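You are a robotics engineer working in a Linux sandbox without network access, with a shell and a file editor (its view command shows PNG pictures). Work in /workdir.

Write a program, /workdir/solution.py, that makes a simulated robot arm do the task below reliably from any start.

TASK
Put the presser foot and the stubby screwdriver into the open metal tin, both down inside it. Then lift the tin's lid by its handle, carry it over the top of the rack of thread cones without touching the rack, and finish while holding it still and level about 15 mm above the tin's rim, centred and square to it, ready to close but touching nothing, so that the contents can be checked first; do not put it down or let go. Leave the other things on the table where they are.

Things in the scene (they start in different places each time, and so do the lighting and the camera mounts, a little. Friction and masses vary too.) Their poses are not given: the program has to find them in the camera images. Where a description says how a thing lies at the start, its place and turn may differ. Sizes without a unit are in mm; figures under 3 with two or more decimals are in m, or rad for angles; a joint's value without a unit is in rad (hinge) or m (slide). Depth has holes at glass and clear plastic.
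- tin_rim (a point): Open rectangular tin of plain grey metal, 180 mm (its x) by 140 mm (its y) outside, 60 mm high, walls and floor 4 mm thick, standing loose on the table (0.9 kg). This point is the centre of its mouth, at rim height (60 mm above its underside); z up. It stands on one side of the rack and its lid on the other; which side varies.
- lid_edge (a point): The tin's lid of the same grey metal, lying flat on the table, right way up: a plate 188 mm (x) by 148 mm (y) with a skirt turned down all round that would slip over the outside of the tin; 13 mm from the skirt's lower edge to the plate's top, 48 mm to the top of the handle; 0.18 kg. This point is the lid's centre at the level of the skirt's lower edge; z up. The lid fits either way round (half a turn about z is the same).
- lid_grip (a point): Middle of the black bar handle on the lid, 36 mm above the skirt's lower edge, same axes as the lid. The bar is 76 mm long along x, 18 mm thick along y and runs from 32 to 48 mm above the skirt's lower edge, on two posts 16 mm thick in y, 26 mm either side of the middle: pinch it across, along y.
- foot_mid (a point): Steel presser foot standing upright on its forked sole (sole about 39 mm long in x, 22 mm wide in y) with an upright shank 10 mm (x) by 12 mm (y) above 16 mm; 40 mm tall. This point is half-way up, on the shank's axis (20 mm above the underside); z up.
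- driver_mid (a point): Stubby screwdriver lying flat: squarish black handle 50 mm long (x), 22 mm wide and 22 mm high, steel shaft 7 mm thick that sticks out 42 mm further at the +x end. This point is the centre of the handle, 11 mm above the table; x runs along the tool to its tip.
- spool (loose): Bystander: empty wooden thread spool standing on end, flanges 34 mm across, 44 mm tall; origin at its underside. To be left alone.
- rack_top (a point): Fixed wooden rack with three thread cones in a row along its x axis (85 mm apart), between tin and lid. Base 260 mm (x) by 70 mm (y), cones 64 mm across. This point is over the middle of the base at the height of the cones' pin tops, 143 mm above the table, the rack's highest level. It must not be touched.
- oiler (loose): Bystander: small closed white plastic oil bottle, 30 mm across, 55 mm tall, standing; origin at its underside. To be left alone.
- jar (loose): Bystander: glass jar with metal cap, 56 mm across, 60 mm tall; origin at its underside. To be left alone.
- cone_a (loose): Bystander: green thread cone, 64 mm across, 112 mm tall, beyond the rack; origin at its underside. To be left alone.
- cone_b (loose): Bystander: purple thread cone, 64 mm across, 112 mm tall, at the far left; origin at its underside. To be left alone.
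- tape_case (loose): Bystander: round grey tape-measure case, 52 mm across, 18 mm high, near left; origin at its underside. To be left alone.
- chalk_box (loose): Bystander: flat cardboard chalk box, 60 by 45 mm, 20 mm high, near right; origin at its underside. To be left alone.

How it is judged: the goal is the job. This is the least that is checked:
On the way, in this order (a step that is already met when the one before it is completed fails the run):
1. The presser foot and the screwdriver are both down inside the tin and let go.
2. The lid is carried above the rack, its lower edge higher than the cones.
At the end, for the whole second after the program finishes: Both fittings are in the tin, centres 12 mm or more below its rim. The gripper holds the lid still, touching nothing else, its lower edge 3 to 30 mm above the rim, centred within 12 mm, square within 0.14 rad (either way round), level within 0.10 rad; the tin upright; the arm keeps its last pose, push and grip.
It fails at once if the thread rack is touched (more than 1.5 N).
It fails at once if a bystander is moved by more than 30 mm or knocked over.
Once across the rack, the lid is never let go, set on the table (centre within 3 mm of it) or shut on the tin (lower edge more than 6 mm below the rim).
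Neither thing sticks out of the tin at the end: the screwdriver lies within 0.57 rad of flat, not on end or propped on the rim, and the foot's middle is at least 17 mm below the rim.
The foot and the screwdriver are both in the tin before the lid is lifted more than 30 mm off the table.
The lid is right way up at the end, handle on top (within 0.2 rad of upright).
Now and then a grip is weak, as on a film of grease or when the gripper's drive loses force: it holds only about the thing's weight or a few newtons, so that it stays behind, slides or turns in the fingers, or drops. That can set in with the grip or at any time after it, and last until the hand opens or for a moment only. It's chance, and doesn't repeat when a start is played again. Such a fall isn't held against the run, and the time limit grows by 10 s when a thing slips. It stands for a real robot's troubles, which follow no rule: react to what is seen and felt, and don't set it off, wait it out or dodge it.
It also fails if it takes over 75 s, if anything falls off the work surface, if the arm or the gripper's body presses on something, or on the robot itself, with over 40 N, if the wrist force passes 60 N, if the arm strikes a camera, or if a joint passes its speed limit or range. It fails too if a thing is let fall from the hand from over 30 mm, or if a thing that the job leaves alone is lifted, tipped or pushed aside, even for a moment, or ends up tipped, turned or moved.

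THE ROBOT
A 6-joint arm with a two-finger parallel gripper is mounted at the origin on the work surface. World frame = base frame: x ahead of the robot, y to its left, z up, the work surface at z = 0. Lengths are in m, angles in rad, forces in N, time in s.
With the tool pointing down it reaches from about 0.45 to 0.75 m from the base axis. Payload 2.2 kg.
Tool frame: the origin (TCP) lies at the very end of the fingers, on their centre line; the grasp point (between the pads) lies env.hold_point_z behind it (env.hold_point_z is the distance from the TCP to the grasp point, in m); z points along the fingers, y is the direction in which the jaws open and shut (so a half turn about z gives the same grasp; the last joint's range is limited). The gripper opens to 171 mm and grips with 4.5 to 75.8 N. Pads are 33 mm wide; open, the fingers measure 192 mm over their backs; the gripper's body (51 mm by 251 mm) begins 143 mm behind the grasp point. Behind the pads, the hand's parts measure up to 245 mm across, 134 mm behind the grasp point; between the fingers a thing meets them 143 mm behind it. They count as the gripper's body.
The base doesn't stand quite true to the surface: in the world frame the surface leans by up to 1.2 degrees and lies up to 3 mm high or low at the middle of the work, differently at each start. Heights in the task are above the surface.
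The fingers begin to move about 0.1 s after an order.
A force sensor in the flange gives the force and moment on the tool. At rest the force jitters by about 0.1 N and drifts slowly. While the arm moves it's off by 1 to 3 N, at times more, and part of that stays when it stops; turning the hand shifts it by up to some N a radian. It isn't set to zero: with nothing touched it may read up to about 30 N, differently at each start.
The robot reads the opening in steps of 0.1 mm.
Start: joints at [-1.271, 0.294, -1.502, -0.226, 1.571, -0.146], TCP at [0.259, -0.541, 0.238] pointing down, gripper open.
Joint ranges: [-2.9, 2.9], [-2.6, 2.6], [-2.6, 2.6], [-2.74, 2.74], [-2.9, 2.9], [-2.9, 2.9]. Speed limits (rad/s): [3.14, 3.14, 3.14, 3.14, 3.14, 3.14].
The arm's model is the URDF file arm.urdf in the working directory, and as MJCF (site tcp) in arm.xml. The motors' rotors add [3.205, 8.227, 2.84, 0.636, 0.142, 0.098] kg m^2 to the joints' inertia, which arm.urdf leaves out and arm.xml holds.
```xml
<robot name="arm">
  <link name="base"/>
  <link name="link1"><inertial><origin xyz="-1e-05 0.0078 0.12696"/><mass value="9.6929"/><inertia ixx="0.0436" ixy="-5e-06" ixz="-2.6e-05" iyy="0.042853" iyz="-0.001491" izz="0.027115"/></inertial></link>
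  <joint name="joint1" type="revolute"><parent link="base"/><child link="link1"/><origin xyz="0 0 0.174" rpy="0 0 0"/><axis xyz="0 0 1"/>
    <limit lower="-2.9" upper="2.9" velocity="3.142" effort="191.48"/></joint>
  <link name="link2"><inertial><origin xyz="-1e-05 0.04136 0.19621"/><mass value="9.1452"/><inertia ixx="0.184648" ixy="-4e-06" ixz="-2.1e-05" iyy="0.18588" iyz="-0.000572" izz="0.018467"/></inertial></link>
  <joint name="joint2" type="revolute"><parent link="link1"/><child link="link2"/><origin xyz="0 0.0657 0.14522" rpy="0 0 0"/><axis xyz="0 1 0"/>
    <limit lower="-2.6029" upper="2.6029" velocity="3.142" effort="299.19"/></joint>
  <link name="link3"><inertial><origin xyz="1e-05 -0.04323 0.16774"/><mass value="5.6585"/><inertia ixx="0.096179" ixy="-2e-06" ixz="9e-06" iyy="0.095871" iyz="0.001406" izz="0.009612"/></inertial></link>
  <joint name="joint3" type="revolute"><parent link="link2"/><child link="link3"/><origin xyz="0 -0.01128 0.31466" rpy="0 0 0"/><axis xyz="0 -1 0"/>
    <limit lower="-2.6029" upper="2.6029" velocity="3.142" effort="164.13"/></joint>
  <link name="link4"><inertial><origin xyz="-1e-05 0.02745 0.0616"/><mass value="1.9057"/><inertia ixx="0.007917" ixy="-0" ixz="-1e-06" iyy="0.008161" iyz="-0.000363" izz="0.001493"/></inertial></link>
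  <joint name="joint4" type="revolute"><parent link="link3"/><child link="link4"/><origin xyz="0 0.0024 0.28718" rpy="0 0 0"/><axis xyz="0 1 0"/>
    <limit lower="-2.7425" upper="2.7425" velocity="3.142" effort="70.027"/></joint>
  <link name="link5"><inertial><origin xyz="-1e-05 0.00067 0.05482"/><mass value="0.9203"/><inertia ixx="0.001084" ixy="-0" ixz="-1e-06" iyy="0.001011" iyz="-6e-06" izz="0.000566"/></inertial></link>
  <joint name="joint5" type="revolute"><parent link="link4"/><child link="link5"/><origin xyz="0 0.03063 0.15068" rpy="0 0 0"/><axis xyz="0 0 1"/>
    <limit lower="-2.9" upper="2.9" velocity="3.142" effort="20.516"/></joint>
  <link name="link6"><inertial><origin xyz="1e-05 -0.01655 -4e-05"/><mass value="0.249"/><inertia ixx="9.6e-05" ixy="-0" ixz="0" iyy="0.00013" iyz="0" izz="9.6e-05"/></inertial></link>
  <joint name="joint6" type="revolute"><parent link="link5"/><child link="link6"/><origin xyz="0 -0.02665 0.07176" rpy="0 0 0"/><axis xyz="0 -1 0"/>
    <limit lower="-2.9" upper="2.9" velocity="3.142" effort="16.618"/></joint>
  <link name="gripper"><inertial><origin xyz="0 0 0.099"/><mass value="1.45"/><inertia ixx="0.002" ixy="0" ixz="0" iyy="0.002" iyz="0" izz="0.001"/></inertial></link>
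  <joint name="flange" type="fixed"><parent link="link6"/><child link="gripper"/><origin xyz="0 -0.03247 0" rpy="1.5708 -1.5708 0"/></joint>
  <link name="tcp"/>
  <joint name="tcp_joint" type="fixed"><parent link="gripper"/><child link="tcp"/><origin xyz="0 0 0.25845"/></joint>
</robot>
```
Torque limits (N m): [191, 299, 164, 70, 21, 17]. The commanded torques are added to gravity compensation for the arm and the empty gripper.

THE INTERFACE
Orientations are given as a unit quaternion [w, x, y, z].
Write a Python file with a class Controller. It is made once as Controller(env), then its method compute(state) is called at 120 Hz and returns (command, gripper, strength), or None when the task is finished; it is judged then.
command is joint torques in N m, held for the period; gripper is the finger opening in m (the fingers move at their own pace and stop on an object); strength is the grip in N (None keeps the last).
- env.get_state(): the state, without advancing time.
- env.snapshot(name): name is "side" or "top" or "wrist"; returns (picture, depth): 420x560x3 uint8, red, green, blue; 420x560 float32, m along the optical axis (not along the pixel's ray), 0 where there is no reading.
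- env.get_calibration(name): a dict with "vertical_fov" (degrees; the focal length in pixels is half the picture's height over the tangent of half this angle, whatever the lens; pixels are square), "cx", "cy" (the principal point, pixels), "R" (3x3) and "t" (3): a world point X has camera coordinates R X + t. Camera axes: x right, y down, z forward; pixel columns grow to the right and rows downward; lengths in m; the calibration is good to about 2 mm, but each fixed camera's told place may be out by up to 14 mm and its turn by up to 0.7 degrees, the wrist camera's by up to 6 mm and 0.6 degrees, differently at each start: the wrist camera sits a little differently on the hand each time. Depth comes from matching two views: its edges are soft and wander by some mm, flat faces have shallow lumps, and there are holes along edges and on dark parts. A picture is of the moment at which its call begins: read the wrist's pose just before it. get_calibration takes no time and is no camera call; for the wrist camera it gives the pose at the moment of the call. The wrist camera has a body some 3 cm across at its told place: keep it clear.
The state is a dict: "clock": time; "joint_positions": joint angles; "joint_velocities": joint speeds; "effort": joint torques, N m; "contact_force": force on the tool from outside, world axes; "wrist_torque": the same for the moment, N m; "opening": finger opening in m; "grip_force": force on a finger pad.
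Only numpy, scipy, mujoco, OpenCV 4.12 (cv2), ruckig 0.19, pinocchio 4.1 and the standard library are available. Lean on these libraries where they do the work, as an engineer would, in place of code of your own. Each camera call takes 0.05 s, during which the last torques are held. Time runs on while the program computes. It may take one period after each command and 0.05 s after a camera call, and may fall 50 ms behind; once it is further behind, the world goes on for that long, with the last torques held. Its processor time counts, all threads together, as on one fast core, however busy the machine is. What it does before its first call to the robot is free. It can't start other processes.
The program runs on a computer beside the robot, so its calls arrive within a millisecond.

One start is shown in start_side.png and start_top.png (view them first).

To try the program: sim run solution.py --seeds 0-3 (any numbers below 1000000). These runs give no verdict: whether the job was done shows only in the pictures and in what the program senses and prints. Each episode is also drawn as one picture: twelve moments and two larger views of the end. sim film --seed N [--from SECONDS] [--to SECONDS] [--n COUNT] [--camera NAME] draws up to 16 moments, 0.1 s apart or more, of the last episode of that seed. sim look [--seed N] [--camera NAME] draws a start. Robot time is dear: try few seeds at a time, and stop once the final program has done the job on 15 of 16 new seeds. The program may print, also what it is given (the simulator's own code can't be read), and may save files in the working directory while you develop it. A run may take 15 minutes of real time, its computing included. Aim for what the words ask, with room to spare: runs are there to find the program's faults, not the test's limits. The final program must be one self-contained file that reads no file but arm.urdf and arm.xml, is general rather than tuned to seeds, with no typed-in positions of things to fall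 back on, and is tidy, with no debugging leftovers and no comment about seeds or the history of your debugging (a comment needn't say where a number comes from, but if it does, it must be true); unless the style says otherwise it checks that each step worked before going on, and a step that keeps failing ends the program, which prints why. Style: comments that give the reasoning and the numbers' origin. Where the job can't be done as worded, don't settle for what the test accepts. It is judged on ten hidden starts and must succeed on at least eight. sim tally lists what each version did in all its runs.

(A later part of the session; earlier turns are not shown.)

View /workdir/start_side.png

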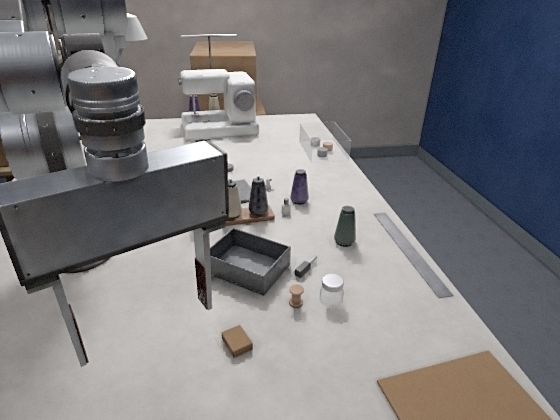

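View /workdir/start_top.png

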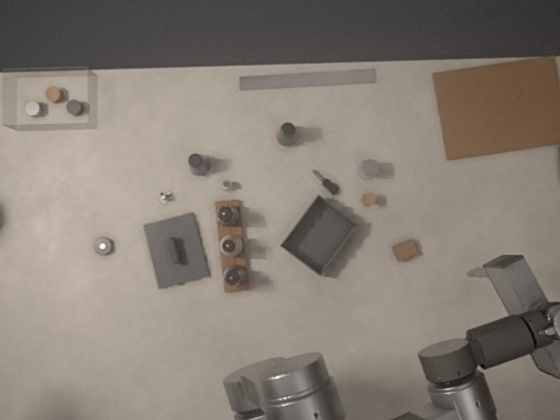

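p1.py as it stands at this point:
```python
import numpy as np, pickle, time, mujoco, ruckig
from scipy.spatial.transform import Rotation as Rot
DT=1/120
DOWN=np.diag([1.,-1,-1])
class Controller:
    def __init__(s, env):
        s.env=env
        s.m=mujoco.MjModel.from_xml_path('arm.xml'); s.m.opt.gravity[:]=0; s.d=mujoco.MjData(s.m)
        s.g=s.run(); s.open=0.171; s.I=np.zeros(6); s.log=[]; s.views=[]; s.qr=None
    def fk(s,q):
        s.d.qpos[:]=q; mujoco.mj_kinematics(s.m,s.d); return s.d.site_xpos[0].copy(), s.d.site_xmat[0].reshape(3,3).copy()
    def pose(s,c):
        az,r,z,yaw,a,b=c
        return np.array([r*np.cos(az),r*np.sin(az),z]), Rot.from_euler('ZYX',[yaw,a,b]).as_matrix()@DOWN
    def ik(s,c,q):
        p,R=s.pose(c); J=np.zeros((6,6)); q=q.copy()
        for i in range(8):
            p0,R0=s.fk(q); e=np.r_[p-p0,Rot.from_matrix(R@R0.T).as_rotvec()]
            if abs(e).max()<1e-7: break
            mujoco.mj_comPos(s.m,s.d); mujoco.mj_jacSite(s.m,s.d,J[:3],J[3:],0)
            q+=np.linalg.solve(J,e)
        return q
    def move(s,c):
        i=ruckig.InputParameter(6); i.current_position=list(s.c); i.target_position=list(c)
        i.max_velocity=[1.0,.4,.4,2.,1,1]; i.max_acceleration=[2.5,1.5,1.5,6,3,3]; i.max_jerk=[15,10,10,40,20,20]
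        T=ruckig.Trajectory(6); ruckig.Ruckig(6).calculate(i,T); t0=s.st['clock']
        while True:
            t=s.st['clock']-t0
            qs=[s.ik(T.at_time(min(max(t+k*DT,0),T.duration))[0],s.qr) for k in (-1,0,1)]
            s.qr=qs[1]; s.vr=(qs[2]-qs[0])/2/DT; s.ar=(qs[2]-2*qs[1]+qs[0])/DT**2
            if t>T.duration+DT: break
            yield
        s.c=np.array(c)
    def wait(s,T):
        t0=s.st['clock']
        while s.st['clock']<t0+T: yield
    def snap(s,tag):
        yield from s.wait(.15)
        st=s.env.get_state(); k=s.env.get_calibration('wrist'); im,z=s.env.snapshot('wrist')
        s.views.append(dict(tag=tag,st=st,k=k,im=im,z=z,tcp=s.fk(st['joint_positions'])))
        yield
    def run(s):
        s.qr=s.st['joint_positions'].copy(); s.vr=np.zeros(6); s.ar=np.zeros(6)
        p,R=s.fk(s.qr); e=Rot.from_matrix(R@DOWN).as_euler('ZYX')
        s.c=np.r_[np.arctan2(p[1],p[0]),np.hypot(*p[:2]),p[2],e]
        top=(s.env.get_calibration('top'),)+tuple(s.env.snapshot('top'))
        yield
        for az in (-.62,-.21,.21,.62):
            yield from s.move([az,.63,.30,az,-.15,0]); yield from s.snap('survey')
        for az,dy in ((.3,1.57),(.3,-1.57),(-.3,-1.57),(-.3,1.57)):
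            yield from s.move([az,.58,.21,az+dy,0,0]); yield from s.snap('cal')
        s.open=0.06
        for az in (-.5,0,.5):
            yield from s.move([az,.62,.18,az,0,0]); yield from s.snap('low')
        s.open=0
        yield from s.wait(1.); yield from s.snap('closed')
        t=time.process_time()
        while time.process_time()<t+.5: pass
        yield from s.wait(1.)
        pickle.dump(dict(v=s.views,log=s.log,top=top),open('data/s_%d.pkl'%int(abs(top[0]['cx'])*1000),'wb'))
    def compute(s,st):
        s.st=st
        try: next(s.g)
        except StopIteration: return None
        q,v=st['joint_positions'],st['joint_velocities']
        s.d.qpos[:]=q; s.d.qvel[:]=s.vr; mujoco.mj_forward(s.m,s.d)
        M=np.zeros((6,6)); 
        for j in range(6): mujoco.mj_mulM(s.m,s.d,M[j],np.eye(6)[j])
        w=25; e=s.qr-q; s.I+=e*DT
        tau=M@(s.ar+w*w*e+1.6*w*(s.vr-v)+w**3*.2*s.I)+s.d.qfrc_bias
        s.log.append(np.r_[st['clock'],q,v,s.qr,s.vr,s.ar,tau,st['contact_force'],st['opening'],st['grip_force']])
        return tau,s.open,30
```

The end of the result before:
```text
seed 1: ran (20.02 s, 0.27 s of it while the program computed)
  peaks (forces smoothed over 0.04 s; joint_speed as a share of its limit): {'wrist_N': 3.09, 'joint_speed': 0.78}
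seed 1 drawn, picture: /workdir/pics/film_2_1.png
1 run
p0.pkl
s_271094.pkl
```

```bash
cd /workdir; cat > v.py <<'E'
import numpy as np,pickle,cv2,sys
np.set_printoptions(precision=4,suppress=True,linewidth=160)
D=pickle.load(open(sys.argv[1],'rb'))
L=np.array(D['log'])
for r in L[::40]: print('%.2f'%r[0],((r[13:19]-r[1:7])*1e3).round(1),r[31:37].round(1),r[37:].round(3))
print(np.unique(np.diff(L[:,0]).round(4),return_counts=True))
def cloud(k,z):
    f=210/np.tan(np.radians(k['vertical_fov'])/2)
    v,u=np.mgrid[:420,:560];P=np.dstack([(u-k['cx'])/f*z,(v-k['cy'])/f*z,z]);return (P-k['t'])@np.array(k['R'])
ims=[]
for V in D['v']:
    P=cloud(V['k'],V['z']);ok=(V['z']>0)&(abs(P[...,2])<.03)
    for th in (.01,.004,.002,.002):
        A=np.c_[P[ok][:,:2],np.ones(ok.sum())];c=np.linalg.lstsq(A,P[ok][:,2],rcond=None)[0];h=P[...,2]-P[...,:2]@c[:2]-c[2];ok=(V['z']>0)&(abs(h)<th)
    print(V['tag'],c,c@[.6,0,1],h[ok].std())
    H=cv2.applyColorMap(np.clip((h+.005)/.07*255,0,255).astype('u1'),cv2.COLORMAP_TURBO);H[V['z']==0]=0
    ims.append(np.vstack([V['im'][...,::-1],H]))
for i in range(3): cv2.imwrite(f'm{i}.png',np.hstack(ims[4*i:4*i+4]))
E
python v.py data/s_271094.pkl
```

View /workdir/m0.png

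View /workdir/m2.png

```text
0.00 [0. 0. 0. 0. 0. 0.] [ 0.  -0.1  0.1 -0.  -0.  -0. ] [ 0.689 -5.811 -2.452  0.171  0.   ]
0.38 [ 0.  -0.9  0.1 -1.3  0.3 -0.7] [15.9 -8.9  1.8 -1.3  0.6  0.1] [-1.848 -7.543 -3.149  0.171  0.   ]
0.72 [-0.2  0.2 -0.2  0.1 -0.8  1.5] [-7.2 -2.3  0.2 -0.6 -0.2 -0. ] [ 4.123 -2.703 -2.795  0.171  0.   ]
1.05 [ 0.6  0.4 -0.1  0.4  0.9 -2.7] [-3.  10.7 -2.6  0.2 -0.   0.1] [ 2.402 -2.006  0.569  0.171  0.   ]
1.43 [ 0.1  0.1 -0.  -0.   0.  -0.3] [ 7.3  0.   2.3 -0.6  0.4 -0.4] [ 2.141 -2.648 -1.091  0.171  0.   ]
1.77 [-0.5 -0.1 -0.1  1.  -2.8  4.5] [ 9.1 -1.1  0.7  0.4 -0.2  0.4] [ 1.304 -2.205 -1.24   0.171  0.   ]
2.10 [ 0.4  0.2 -0.7 -1.3  0.1 -1.5] [-10.5   3.9  -2.1  -0.4  -0.4  -0.5] [ 3.528  2.406 -1.266  0.171  0.   ]
2.43 [-0.3 -0.2 -0.2 -0.1  0.7 -0.9] [ 0.9  1.6 -2.2 -0.3  0.2 -0.2] [ 2.316  0.595 -1.157  0.171  0.   ]
2.82 [-0.1 -0.5  0.5  1.5 -0.3 -0.1] [15.3 -4.3 -0.6  0.6  0.5  0.1] [ 1.81  -2.565 -0.227  0.171  0.   ]
3.15 [-0.1  0.1 -0.3 -0.9 -1.8  2.3] [-3.2 -2.3 -1.8 -0.1 -0.3  0.1] [ 3.522  2.728 -0.506  0.171  0.   ]
3.48 [ 0.6  0.2 -0.1 -0.2  3.2 -3.2] [-3.6  2.  -2.2 -0.3  0.   0.1] [ 2.623  4.102 -1.196  0.171  0.   ]
3.87 [ 0.   0.  -0.  -0.   0.2 -0.3] [ 6.6  0.9 -2.2 -0.2  0.4 -0.4] [ 2.385  2.379 -1.882  0.171  0.   ]
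4.20 [-0.4 -0.3  0.3  1.1 -2.5  4.4] [ 9.8 -3.1 -1.   0.6 -0.1  0.4] [ 2.428  1.371 -0.999  0.171  0.   ]
4.53 [ 0.4  0.4 -0.3 -1.3 -0.  -0.9] [-10.8   3.4  -2.   -0.4  -0.4  -0.4] [ 0.249  6.854 -0.69   0.171  0.   ]
4.87 [-0.3  0.1 -0.  -0.1  0.8 -1. ] [ 1.1  2.9 -1.9 -0.2  0.2 -0.2] [ 1.203  4.751 -0.6    0.171  0.   ]
5.25 [ 0.2 -0.6  1.1  1.   1.2 -1.1] [-8.2  4.6  1.4  0.9  0.2 -1.1] [-0.767  7.33  -3.651  0.171  0.   ]
5.58 [-0.3  0.3 -0.2  0.5 -1.  -0.6] [-0.2  3.2 -5.   0.6 -0.3 -0.4] [-2.176  7.153 -1.344  0.171  0.   ]
5.92 [ 0.6 -0.9 -0.5 -1.7 -0.5  1. ] [ 8.5 -8.8 -5.4 -1.4  0.1  0.5] [-6.471  5.376 -2.186  0.171  0.   ]
6.25 [ 0.1 -0.3  1.  -0.3  0.1  1.1] [-1.9 -4.4  0.3 -1.3 -0.2 -0.1] [-7.731  7.246 -2.874  0.171  0.   ]
6.63 [0.2 0.1 0.5 1.2 0.2 3.1] [-0.3 -0.8 -0.4  0.4 -0.1  0.9] [-5.541  6.746 -1.852  0.171  0.   ]
6.97 [0.2 0.1 0.4 0.7 0.2 0.7] [ 0.7 -0.4  0.9  0.8 -0.1  0.4] [-2.288  7.62  -1.318  0.171  0.   ]
7.30 [0.2 0.1 0.4 0.2 0.2 0. ] [ 1.8  0.7  2.1  0.8 -0.   0.4] [ 1.83   3.745 -2.858  0.171  0.   ]
7.63 [ 0.   0.1  0.   0.   0.2 -0.1] [1.6 1.1 2.3 0.9 0.  0.4] [ 3.888 -0.087 -1.965  0.171  0.   ]
7.97 [-0.   0.1  0.   0.   0.2 -0. ] [1.5 2.5 2.3 0.9 0.  0.2] [ 3.194 -4.091 -1.701  0.171  0.   ]
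8.30 [-0.   0.1  0.   0.   0.2 -1.2] [ 1.4  3.1  2.3  0.9  0.1 -0.3] [-0.432 -6.117 -1.478  0.171  0.   ]
8.68 [-0.2  0.1  0.  -0.1  0.2 -0.6] [-4.3  3.9  2.2  0.8 -0.1  0.3] [-0.298 -6.284 -1.86   0.171  0.   ]
9.02 [-0.1 -0.1 -0.2 -0.1 -0.6 -0.9] [-15.1   3.7   1.7   0.8  -0.5  -0.4] [-1.759 -4.989 -3.044  0.171  0.   ]
9.35 [ 0.1 -0.3 -0.3  0.   0.9 -1.1] [ 6.2 -1.8  0.4  0.9  0.2 -0. ] [-2.581 -9.181 -1.853  0.171  0.   ]
9.68 [-0.3 -0.3 -0.2 -0.1  0.9  2.9] [ 7.2 -4.1  0.6  0.6  0.4 -0.2] [-3.857 -8.732 -1.88   0.171  0.   ]
10.07 [ 0.4  0.  -0.1 -0.1  0.1 -0.2] [-1.  -3.4  0.3  0.6  0.2 -0.1] [-4.696 -6.612 -2.141  0.171  0.   ]
10.40 [ 0.4  0.  -0.1 -0.1 -0.2 -2.3] [ 1.1 -3.  -0.2  0.5  0.2 -0.8] [-1.738 -6.729 -2.261  0.171  0.   ]
10.73 [ 0.1  0.  -0.1 -0.1 -0.3 -0.3] [ 1.5 -2.8 -0.4  0.4  0.2 -0.4] [ 1.705 -4.57  -2.235  0.171  0.   ]
11.07 [ 0.   0.  -0.1 -0.1 -0.2 -0.1] [ 1.6 -2.7 -1.   0.4  0.1 -0.4] [ 2.835 -0.137 -1.513  0.171  0.   ]
11.40 [ 0.   0.  -0.1 -0.1 -0.2  0. ] [ 1.6 -1.9 -1.5  0.3  0.1 -0.4] [ 2.726  3.855 -2.695  0.171  0.   ]
11.73 [-0.   0.  -0.1 -0.1 -0.2  0.5] [ 1.5 -1.6 -2.   0.3  0.   0.2] [-0.592  6.718 -2.477  0.171  0.   ]
12.07 [ 0.   0.  -0.1 -0.1 -0.2  0.9] [ 1.5 -1.2 -2.4  0.2 -0.  -0.1] [-2.451  6.727 -1.882  0.171  0.   ]
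12.45 [-1.4  0.2  1.6 -1.2 -1.1  4.6] [-8.6  1.4  3.6 -1.1 -0.4  0.7] [-1.624  9.827 -1.675  0.169  0.   ]
12.78 [-0.2  0.3 -0.1 -0.  -0.2  1.1] [-2.5  6.   1.4 -0.6 -0.2  0.4] [-0.193  6.226 -1.257  0.129  0.   ]
13.12 [ 0.  -0.1  0.2 -0.1 -0.1  0.2] [-1.8  3.3  3.  -1.  -0.2  0.4] [ 3.072  3.832 -1.701  0.087  0.   ]
13.45 [ 0.   0.1 -0.1  0.1  0.  -0.7] [-1.8  4.7  2.1 -0.8 -0.2 -0.4] [ 3.229 -1.796 -0.961  0.06   0.   ]
13.78 [ 0.5  0.4 -0.6  0.5  0.3 -0.9] [ 0.7  4.7  0.4 -0.4 -0.1  0.1] [ 3.168 -2.354 -1.859  0.06   0.   ]
14.17 [-0.1 -0.2 -0.4  0.3  0.7 -2.6] [14.5  0.9 -0.3 -0.3  0.5  0.1] [ 3.444 -3.492  0.342  0.06   0.   ]
14.50 [-0.1 -0.2 -0.4  0.3 -0.2  2.4] [-1.6 -1.2 -1.7 -0.  -0.   0.1] [ 3.691  2.021 -4.059  0.06   0.   ]
14.83 [ 0.1  0.  -0.2  0.1 -0.9 -4. ] [-10.7   1.2  -1.9  -0.   -0.5  -0. ] [ 3.816  4.472 -2.035  0.06   0.   ]
15.22 [-0.4 -0.1  0.   0.1 -0.  -0.1] [ 1.8 -0.7 -2.2  0.2 -0.1 -0.2] [ 3.089  1.171 -2.199  0.06   0.   ]
15.55 [-0.2 -0.2 -0.   0.2  0.8  0.4] [16.  -4.3 -2.6  0.4  0.5  0.3] [ 2.893 -0.081 -1.809  0.06   0.   ]
15.88 [-0.2  0.   0.1  0.2 -0.8  1.2] [-9.2 -3.2 -2.1  0.5 -0.4 -0. ] [ 2.454  6.02  -2.073  0.06   0.   ]
16.22 [ 0.9  0.1  0.2  0.2 -0.3 -2.5] [-2.1 -2.3 -0.9  0.5 -0.3 -0. ] [ 1.316  5.021 -1.712  0.06   0.   ]
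16.60 [-0.4  0.   0.2  0.2 -0.1 -0.2] [ 0.4 -2.4 -0.2  0.5 -0.2 -0.2] [ 1.809  4.62  -1.899  0.06   0.   ]
16.93 [-0.4  0.   0.2  0.2  0.2  0.1] [-1.6 -2.1  0.6  0.6 -0.2 -0.2] [ 1.75   4.625 -1.845  0.024  0.   ]
17.27 [-0.1  0.   0.2  0.2  0.2  0.1] [-1.5 -2.   1.4  0.7 -0.2 -0.1] [ 1.605  4.765 -1.784  0.     0.   ]
17.60 [-0.   0.   0.2  0.2  0.2  0.1] [-1.8 -1.7  2.3  0.7 -0.1 -0.1] [ 1.695  4.702 -1.587  0.     0.   ]
18.25 [0.  0.  0.1 0.2 0.2 0.1] [-1.4 -1.9  2.3  0.9 -0.1 -0.1] [ 1.794  4.542 -1.48   0.     0.   ]
18.58 [ 0.   0.  -0.  -0.   0.2  0.1] [-1.5 -1.1  2.1  0.9 -0.  -0.1] [ 1.682  4.578 -1.499  0.     0.   ]
(array([0.0083, 0.0084, 0.0583, 0.0584, 0.275 ]), array([1413,  708,   10,    3,    1]))
survey [-0.0194  0.0026  0.0116] -5.449388414400201e-05 0.0008885817285758775
survey [-0.0203  0.0011  0.0113] -0.0009403184715364808 0.0008855091233857763
survey [-0.02   -0.0005  0.0106] -0.0014270695961587556 0.0008893006732321816
survey [-0.0205 -0.0017  0.0108] -0.0015438011570244534 0.0008784324337471321
cal [-0.0181 -0.0049  0.0108] -0.00010131918927681026 0.000812756097004197
cal [-0.0158  0.0023  0.0084] -0.001141460589049419 0.000810509775185055
cal [-0.0147  0.0008  0.0088] -2.318438088955155e-06 0.0008197351760579609
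cal [-0.0207 -0.0042  0.0111] -0.0013032699643374373 0.0008235109112907455
low [-0.0192  0.0026  0.012 ] 0.0004970343502981797 0.0007926098805291907
low [-0.0204  0.001   0.0117] -0.0004950571457696239 0.0007917440217101619
low [-0.0208 -0.0012  0.0117] -0.0007867754797668772 0.0007901583616028963
closed [-0.0209 -0.0012  0.0117] -0.0007780404790505516 0.0007916400231615828
```

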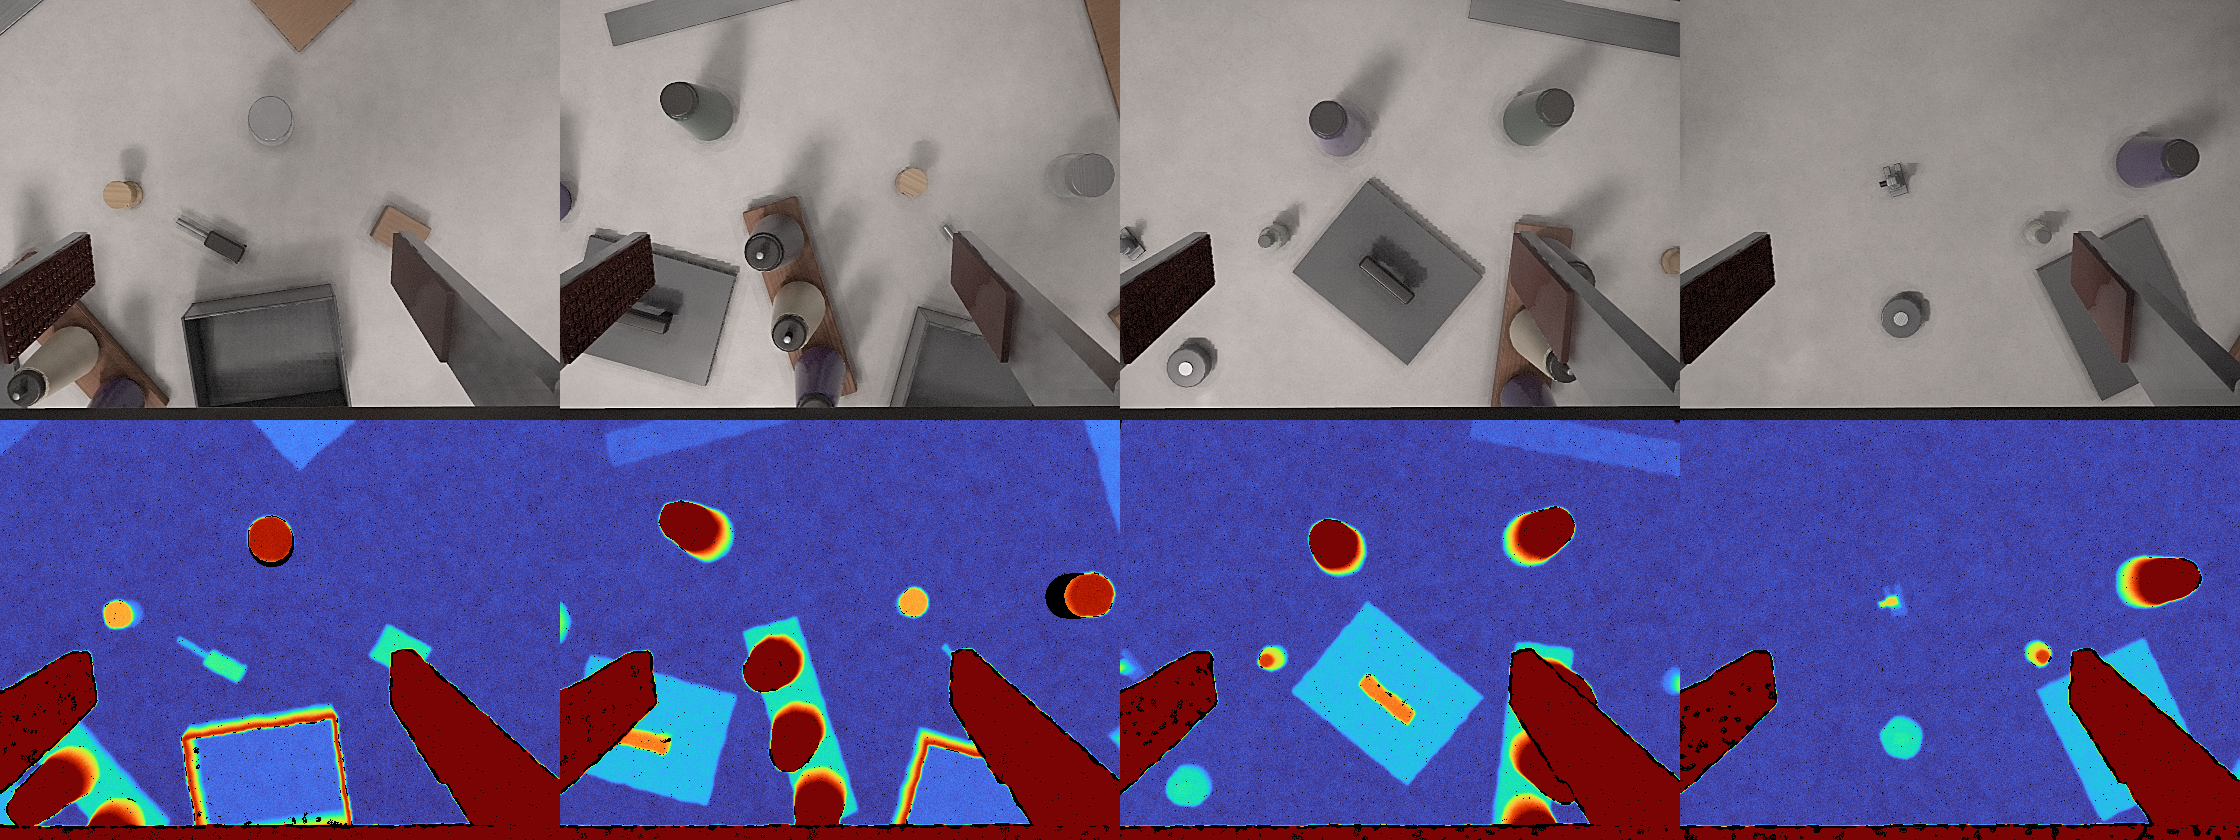

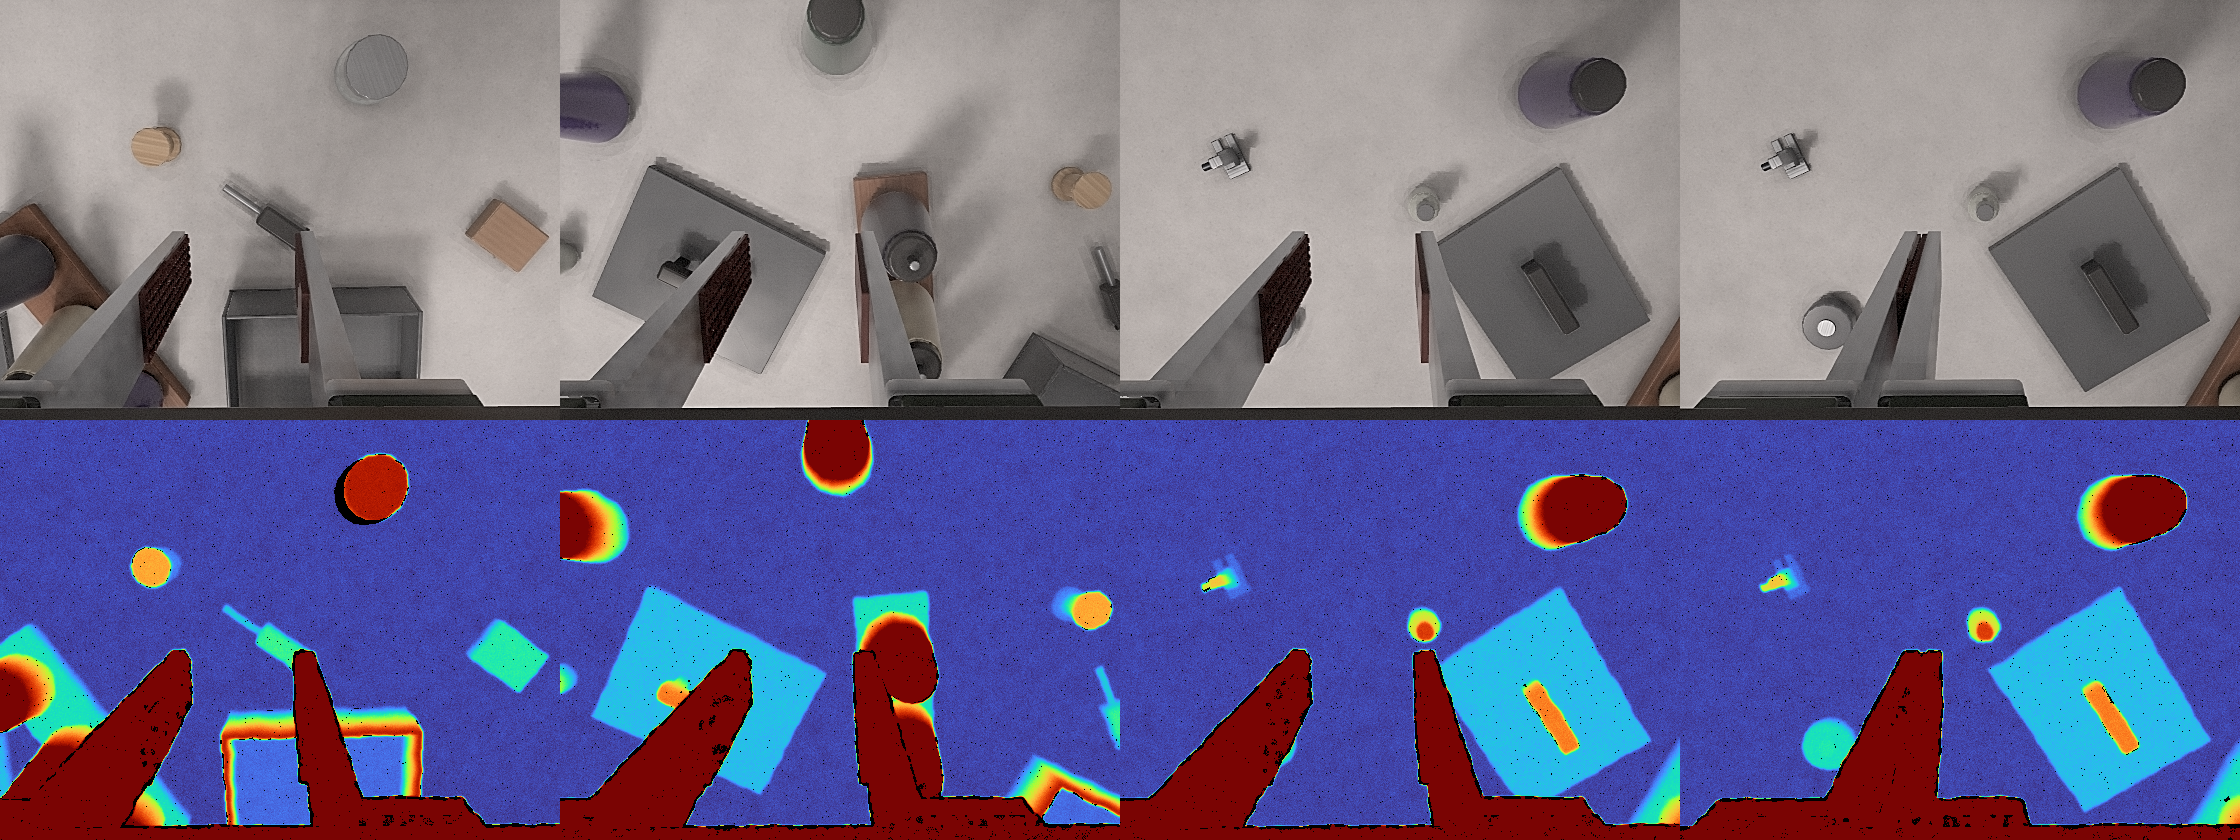

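```bash
cd /workdir; cat > v2.py <<'E'
import numpy as np,pickle,cv2,sys
np.set_printoptions(precision=4,suppress=True,linewidth=160)
D=pickle.load(open(sys.argv[1],'rb'))
def cloud(k,z):
    f=210/np.tan(np.radians(k['vertical_fov'])/2)
    v,u=np.mgrid[:420,:560];P=np.dstack([(u-k['cx'])/f*z,(v-k['cy'])/f*z,z]);return (P-k['t'])@np.array(k['R'])
def plot(P,a,b,lo,s=3000):
    im=np.full((700,800,3),255,'u1')
    for g in np.arange(-.3,.3,.01):
        cv2.line(im,(int((g-lo[0])*s),0),(int((g-lo[0])*s),700),(200,200,200) if abs(g)>1e-6 else (0,0,255));cv2.line(im,(0,int((g-lo[1])*s)),(800,int((g-lo[1])*s)),(200,200,200)if abs(g)>1e-6 else (0,0,255))
    u=((P[:,a]-lo[0])*s).astype(int);v=((P[:,b]-lo[1])*s).astype(int);ok=(u>=0)&(u<800)&(v>=0)&(v<700);im[v[ok],u[ok]]=0;return im
rows=[]
for i in (0,11):
    V=D['v'][i];p,R=V['tcp'];P=(cloud(V['k'],V['z'])-p)@R;P=P[(V['z']>0)&(P[...,2]<.03)]
    rows.append(np.hstack([plot(P,1,2,(-.133,-.2)),plot(P,0,2,(-.133,-.2))]))
cv2.imwrite('m0.png',np.vstack(rows))
for V in D['v']:
    p,R=V['tcp'];k=V['k'];print(R.T@(-k['R'].T@k['t']-p))
a=[cv2.resize(D['v'][i]['im'][y-40:y+40,x-40:x+40,::-1],None,fx=7,fy=7,interpolation=cv2.INTER_CUBIC) for i,x,y in ((10,108,156),(3,214,180),(11,242,260))]
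cv2.imwrite('m1.png',np.hstack(a))
E
python v2.py data/s_271094.pkl
```

View /workdir/m0.png

View /workdir/m1.png

```text
[ 0.082   0.0191 -0.2396]
[ 0.082   0.0191 -0.2396]
[ 0.082   0.0191 -0.2396]
[ 0.082   0.0191 -0.2396]
[ 0.082   0.0191 -0.2396]
[ 0.082   0.0191 -0.2396]
[ 0.082   0.0191 -0.2396]
[ 0.082   0.0191 -0.2396]
[ 0.082   0.0191 -0.2396]
[ 0.082   0.0191 -0.2396]
[ 0.082   0.0191 -0.2396]
[ 0.082   0.0191 -0.2396]
```

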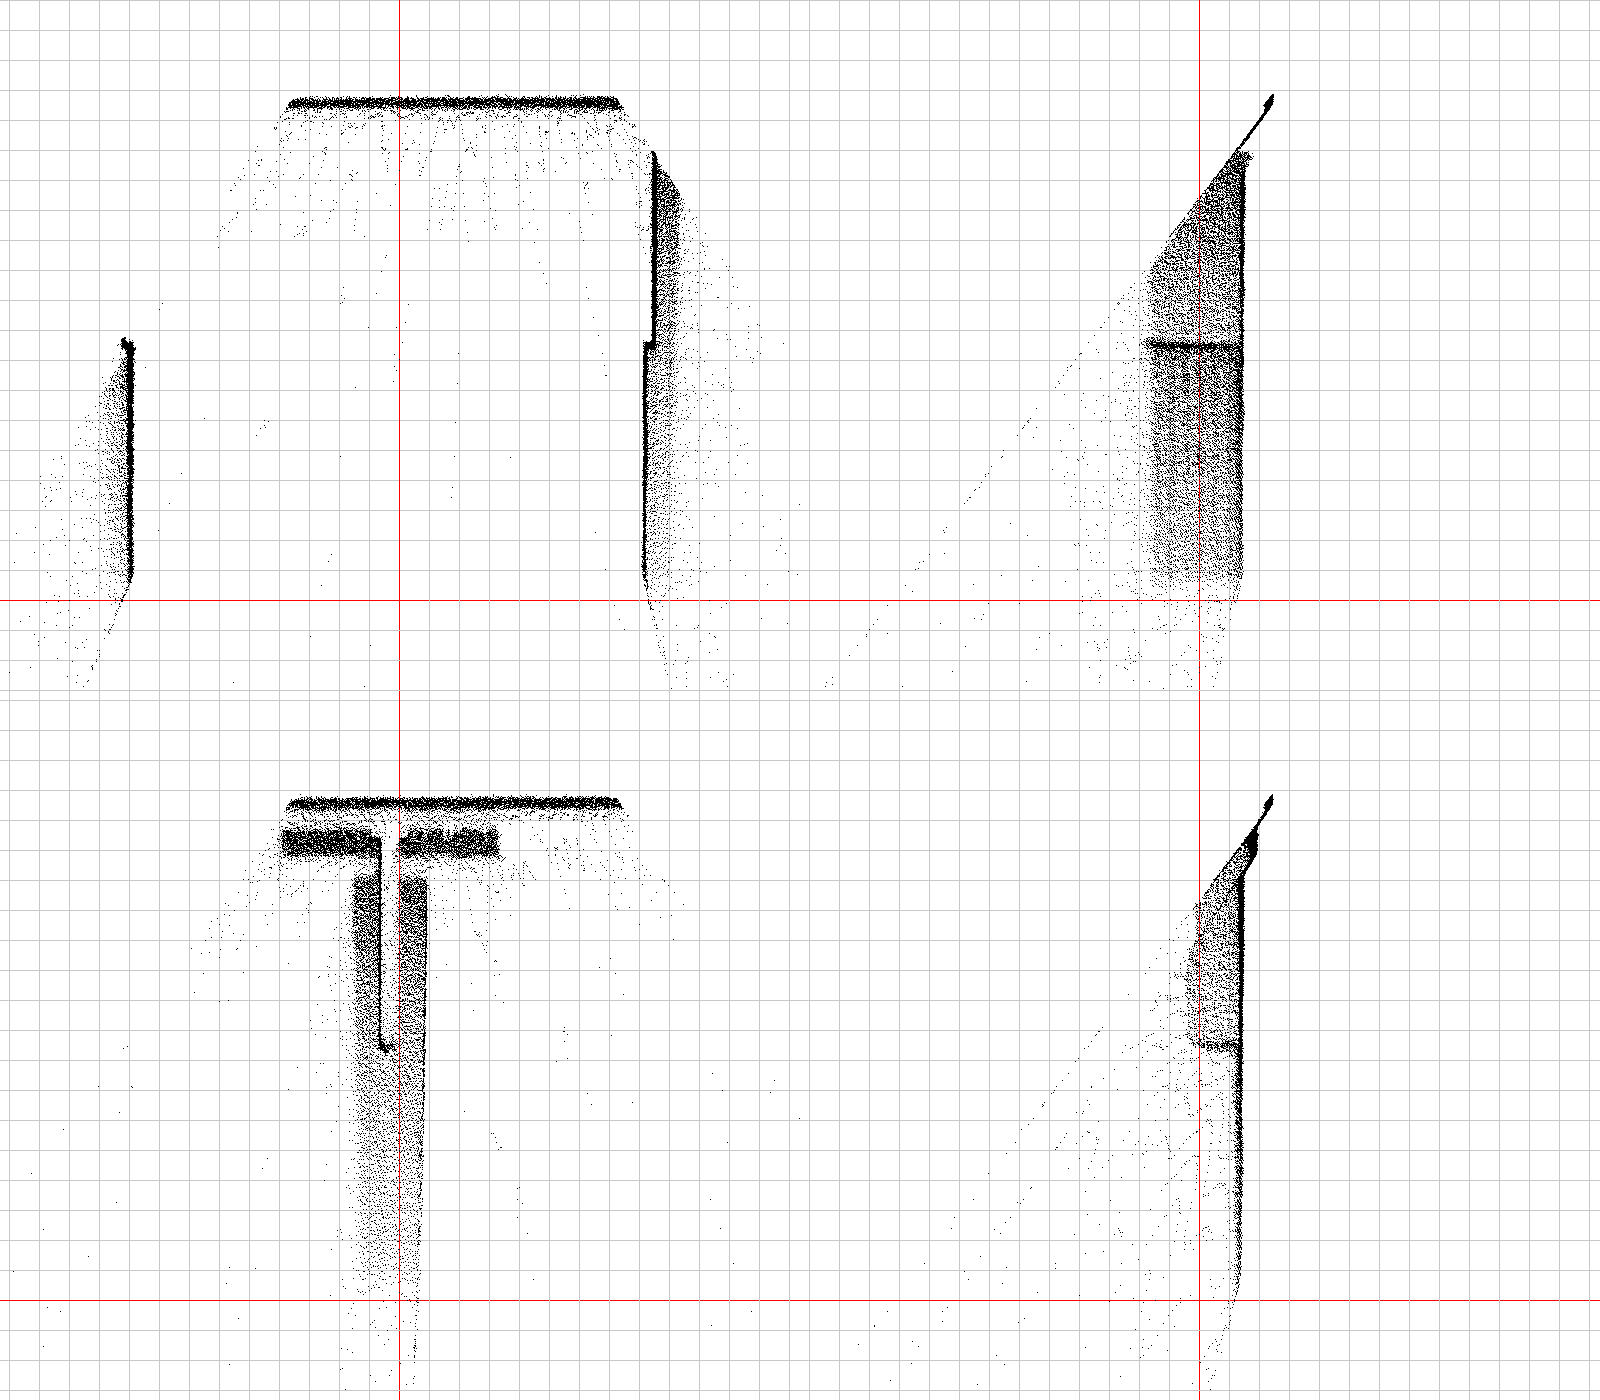

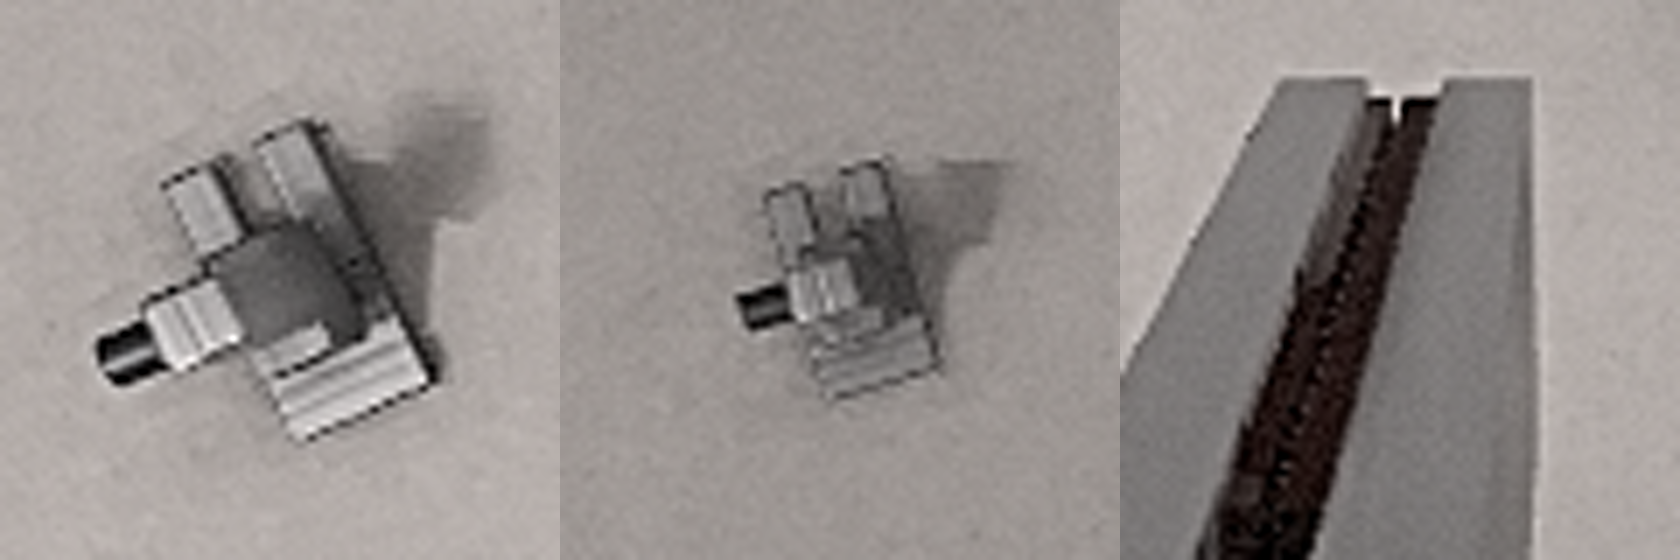

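```bash
cd /workdir; python - <<'E'
s=open('p1.py').read()
a=s.index("        for az in (-.62");b=s.index("        pickle.dump")
s=s[:a]+'''        yield from s.snap('start')
        c=s.c.copy(); c[2]=.03; c[4:]=0
        yield from s.move(c); yield from s.wait(.3)
        f0=s.st['contact_force'][2]; s.open=0.171
        while s.st['contact_force'][2]<f0+4:
            c[2]-=.012*DT; q=s.ik(c,s.qr); s.vr=(q-s.qr)/DT; s.qr=q; yield
        s.vr=s.vr*0; s.c=c.copy(); touch=s.fk(s.st['joint_positions']); print(touch[0])
        c[2]=.25; yield from s.move(c)
        for az in (-.66,-.33,0,.33,.66):
            yield from s.move([az,.60,.30,az,0,0]); yield from s.snap('survey')
        for az,dy in ((.3,1.57),(.3,-1.57)):
            yield from s.move([az,.58,.21,az+dy,0,0]); yield from s.snap('cal')
'''+s[b:].replace("top=top","top=top,touch=touch").replace("data/s_","data/t_")
open('p2.py','w').write(s)
E
sim run p2.py --seeds 2,4,5 ; ls data
```

```text
seed 2: ran (16.42 s)
  peaks (forces smoothed over 0.04 s; joint_speed as a share of its limit): {'wrist_N': 4.07, 'joint_speed': 0.8}
  printed:
    [ 0.25679478 -0.53479277 -0.00776581]
seed 4: ran (14.92 s)
  peaks (forces smoothed over 0.04 s; joint_speed as a share of its limit): {'wrist_N': 4.33, 'joint_speed': 0.8}
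  printed:
    [ 0.25661173 -0.53508511  0.00935996]
seed 5: ran (16.48 s)
  peaks (forces smoothed over 0.04 s; joint_speed as a share of its limit): {'wrist_N': 4.68, 'joint_speed': 0.8}
  printed:
    [ 0.25678756 -0.53479779 -0.00884578]
seed 2 drawn, picture: /workdir/pics/film_5_2.png
seed 4 drawn, picture: /workdir/pics/film_5_4.png
seed 5 drawn, picture: /workdir/pics/film_5_5.png
3 run
p0.pkl
s_271094.pkl
t_271094.pkl
```

```bash
cd /workdir; sed -i "s/int(abs(top\[0\]\['cx'\])\*1000)/int(abs(top[0]['t'][1])*1e5)/" p2.py; cat > c.py <<'E'
import numpy as np,pickle,cv2,sys
from scipy.spatial.transform import Rotation as Rot
np.set_printoptions(precision=4,suppress=True,linewidth=160)
def cloud(V):
    k,z=V['k'],V['z']
    f=210/np.tan(np.radians(k['vertical_fov'])/2)
    v,u=np.mgrid[:420,:560];P=np.dstack([(u-k['cx'])/f*z,(v-k['cy'])/f*z,z]);p,R=V['tcp'];return (((P-k['t'])@np.array(k['R'])-p)@R)[z>0]
def plane(P):
    ok=abs(P[:,2]-np.median(P[:,2]))<.025
    for th in (.008,.004,.002,.002):
        A=np.c_[P[ok][:,:2],np.ones(ok.sum())];c=np.linalg.lstsq(A,P[ok][:,2],rcond=None)[0];h=P[:,2]-P[:,:2]@c[:2]-c[2];ok=(abs(h)<th)
    return c,ok
for fn in sys.argv[1:]:
  D=pickle.load(open(fn,'rb'));print(fn)
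  S=[V for V in D['v'] if V['tag'] in('survey','start')]
  C=[cloud(V) for V in S]
  rows=[];rhs=[]
  for V,P in zip(S,C):
    p,R=V['tcp'];c,ok=plane(P[P[:,2]>.05][::7]@R.T+p);n=np.r_[-c[:2],1]
    A=np.array([np.cross(R[:,j],n)[:2] for j in (0,1)]).T
    rows.append(np.c_[A,-np.eye(2)]);rhs.append(-n[:2])
  x,res=np.linalg.lstsq(np.vstack(rows),np.concatenate(rhs),rcond=None)[:2];print('tilt,n',x,res**.5)
  dR=Rot.from_rotvec([x[0],x[1],0]).as_matrix()
  for F in [np.vstack([P[P[:,2]<0] for P in C])]+[P[P[:,2]<0] for P in C[:2]]:
    F=F@dR.T;m=(F[:,2]>-.07)&(F[:,2]<-.02);mid=m&(abs(F[:,0])<.007)
    yr,yl=np.median(F[mid&(F[:,1]>0),1]),np.median(F[mid&(F[:,1]<0),1])
    a=m&(F[:,1]>yr+.003)&(F[:,1]<yr+.008);b=m&(F[:,1]<yl-.003)&(F[:,1]>yl-.008)
    xr,xl=np.median(F[a,0]),np.median(F[b,0])
    l=(abs(F[:,0]-xr+.0165)<.011)&(F[:,1]>yr+.001)&(F[:,1]<yr+.0022)&(abs(F[:,2]+.085)<.012)
    body=F[(F[:,2]<-.15)&(abs(F[:,1])<.03)]
    print('y',np.r_[yr,yl,yr-yl],'x',np.r_[xr,xl],a.sum(),b.sum(),'ledge',np.percentile(F[l,2],[25,50,75]),l.sum(),'body',np.median(body,0))
    if len(F)>1e5: dt=np.array([.0165-(xr+xl)/2,-(yr+yl)/2,0]);yaw=(xr-xl)/.18
  dR=Rot.from_rotvec([0,0,yaw]).as_matrix()@dR;print(dt,yaw)
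  W=np.vstack([(P[P[:,2]>.05][::7]@dR.T+dt)@V['tcp'][1].T+V['tcp'][0] for V,P in zip(S,C)]);c,ok=plane(W);print('table',c)
  if 'touch' in D:
    p=D['touch'][0];print('tip above seen table at touch',p[2]-p[:2]@c[:2]-c[2])
  for V in D['v']:
    P=cloud(V);W=(P[P[:,2]>.05]@dR.T+dt)@V['tcp'][1].T+V['tcp'][0];h=W[:,2]-W[:,:2]@c[:2]-c[2]
    G=np.zeros((1000,1600),'u1');s=(h>.015);ij=((W[s,:2]+[0,.8])*1000).astype(int).clip(0,[999,1599]);G[ij[:,0],ij[:,1]]=1
    n,L=cv2.connectedComponents(cv2.dilate(G,np.ones((4,4))));l=L[ij[:,0],ij[:,1]];out=[]
    for i in range(1,n):
        Q=W[s][l==i];hh=h[s][l==i]
        if len(Q)>200:
            t=np.percentile(hh,90);q=Q[hh>t-.004];out.append('(%.1f %.1f %.1f)'%(*(q[:,:2].mean(0)*1e3),t*1e3))
    print(V['tag'],'%.1f'%(np.median(h[abs(h)<.003])*1e3),*out)
E
python c.py data/s_271094.pkl data/t_271094.pkl
```

```text
data/s_271094.pkl
tilt,n [-0.0007  0.0036  0.0168  0.0003] [0.0008]
y [ 0.0819 -0.0896  0.1716] x [0.0139 0.0134] 1785 1754 ledge [-0.0852 -0.0848 -0.0844] 647 body [ 0.0226  0.0013 -0.1656]
y [ 0.082  -0.0896  0.1716] x [0.014  0.0134] 444 437 ledge [-0.0852 -0.0848 -0.0844] 175 body [ 0.0226  0.0017 -0.1656]
y [ 0.082  -0.0897  0.1716] x [0.0138 0.0135] 446 412 ledge [-0.0851 -0.0847 -0.0844] 166 body [ 0.0226  0.0013 -0.1656]
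[0.0029 0.0038 0.    ] 0.0030162666316169346
table [-0.0168 -0.0008  0.0092]
survey 0.1 (407.5 -287.1 57.7) (407.5 -489.4 23.0) (515.7 -82.3 127.8) (510.6 -304.3 23.1) (598.1 -438.4 61.3) (633.3 -243.3 45.0)
survey 0.0 (439.7 -222.4 57.7) (548.2 -77.3 130.1) (539.2 103.2 49.0) (599.6 -437.3 61.0) (633.1 -242.8 45.0) (698.0 176.8 26.2) (766.6 -19.4 112.4)
survey -0.0 (377.5 333.9 19.7) (512.8 -69.9 122.7) (544.4 111.8 48.6) (562.4 257.0 55.0) (613.1 -72.5 129.6) (707.5 203.7 112.6) (766.6 -17.4 112.0)
survey -0.1 (376.6 335.1 19.6) (506.2 133.7 61.4) (561.4 259.6 54.6) (707.2 205.8 112.0)
cal 0.2 (447.3 -61.5 66.9) (543.5 114.5 48.8) (561.4 258.7 55.4) (705.4 205.5 112.4) (756.9 5.3 47.9)
cal 0.2 (376.9 333.5 19.2) (407.4 -58.9 18.8) (543.5 110.8 49.0) (561.4 256.5 54.8) (706.2 203.0 112.7)
cal 0.4 (376.6 -227.7 59.0) (551.5 -78.0 130.2) (509.2 -304.2 23.2) (632.1 -243.0 45.4) (756.3 -36.9 82.6)
cal 0.2 (395.7 -247.9 58.5) (520.5 -78.0 131.2) (510.7 -302.0 23.1) (633.3 -242.1 44.9)
low 0.4 (391.8 -354.3 59.0) (399.0 -490.0 21.0) (448.2 -231.7 59.2) (441.9 -113.7 59.5) (514.3 -303.1 23.5) (541.9 -89.8 94.7) (599.2 -438.0 61.5) (633.7 -243.5 45.3)
low 0.3 (458.1 -235.1 58.1) (554.9 127.3 49.3) (597.0 -71.4 129.1) (519.4 -292.7 22.2) (561.4 245.5 28.0) (633.9 -243.0 44.8) (705.3 184.9 84.3) (763.8 -18.5 113.0)
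low 0.3 (514.4 -49.5 40.5) (511.1 439.3 40.6) (545.0 114.3 48.7) (562.4 259.3 55.2) (707.3 205.8 112.6)
closed 0.3 (378.8 335.2 19.8) (514.6 -49.5 40.8) (510.9 439.4 40.7) (544.8 114.2 48.6) (562.5 259.3 55.0) (707.4 205.6 112.6)
data/t_271094.pkl
tilt,n [-0.0019  0.0038  0.012   0.0038] [0.0006]
y [ 0.0856 -0.0848  0.1704] x [0.0183 0.0171] 2546 2440 ledge [-0.081  -0.0806 -0.0802] 907 body [ 0.0268  0.0004 -0.1666]
y [ 0.0858 -0.0848  0.1706] x [0.0183 0.0171] 411 397 ledge [-0.0811 -0.0805 -0.0801] 138 body [ 0.0268  0.0003 -0.1667]
y [ 0.0856 -0.0848  0.1703] x [0.0182 0.0171] 428 405 ledge [-0.0809 -0.0805 -0.0801] 151 body [ 0.0268  0.0007 -0.1667]
[-0.0012 -0.0004  0.    ] 0.006200583680948321
table [-0.0117 -0.0035  0.0077]
tip above seen table at touch 0.002807503772505099
start -0.1 (326.9 -334.5 20.5)
survey 0.1 (329.2 -332.4 20.8) (514.3 -175.0 57.3) (463.7 -3.4 51.9) (556.8 -364.5 60.9) (644.3 -307.6 54.3) (681.7 -157.9 44.5)
survey 0.0 (326.5 -318.1 21.6) (478.3 10.9 126.3) (506.3 -151.5 57.0) (478.5 126.1 78.4) (558.6 -361.7 60.7) (641.4 100.3 22.7) (645.6 -305.3 54.8) (686.3 -151.9 45.0) (716.8 -78.7 112.0)
survey -0.0 (492.7 15.9 129.4) (434.5 204.6 48.3) (526.7 -156.8 57.4) (626.4 301.9 39.4) (642.1 102.2 22.9) (646.4 -302.9 53.5) (687.3 -150.0 44.8) (717.5 -76.1 112.1) (721.9 241.8 106.5)
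survey -0.0 (455.8 25.1 124.0) (407.6 439.4 20.2) (436.9 208.0 48.4) (434.2 -96.3 59.5) (581.6 -99.9 57.3) (641.4 105.2 22.7) (626.6 306.4 40.0) (711.5 -61.0 101.8) (721.1 253.8 111.8)
survey -0.0 (439.5 50.4 58.7) (401.1 436.7 19.6) (436.2 211.0 48.4) (548.6 32.0 96.3) (640.7 107.1 22.9) (625.5 308.7 39.9) (721.4 257.1 111.6)
cal -0.3 (356.3 58.3 64.4) (435.5 209.6 48.1) (461.0 26.0 127.7) (625.4 307.2 39.2) (639.5 107.3 22.0) (720.7 255.7 111.3)
cal -0.3 (472.9 21.2 129.3) (437.6 208.3 48.2) (639.4 103.5 22.4) (625.4 304.2 38.9) (723.2 247.4 111.2)
```

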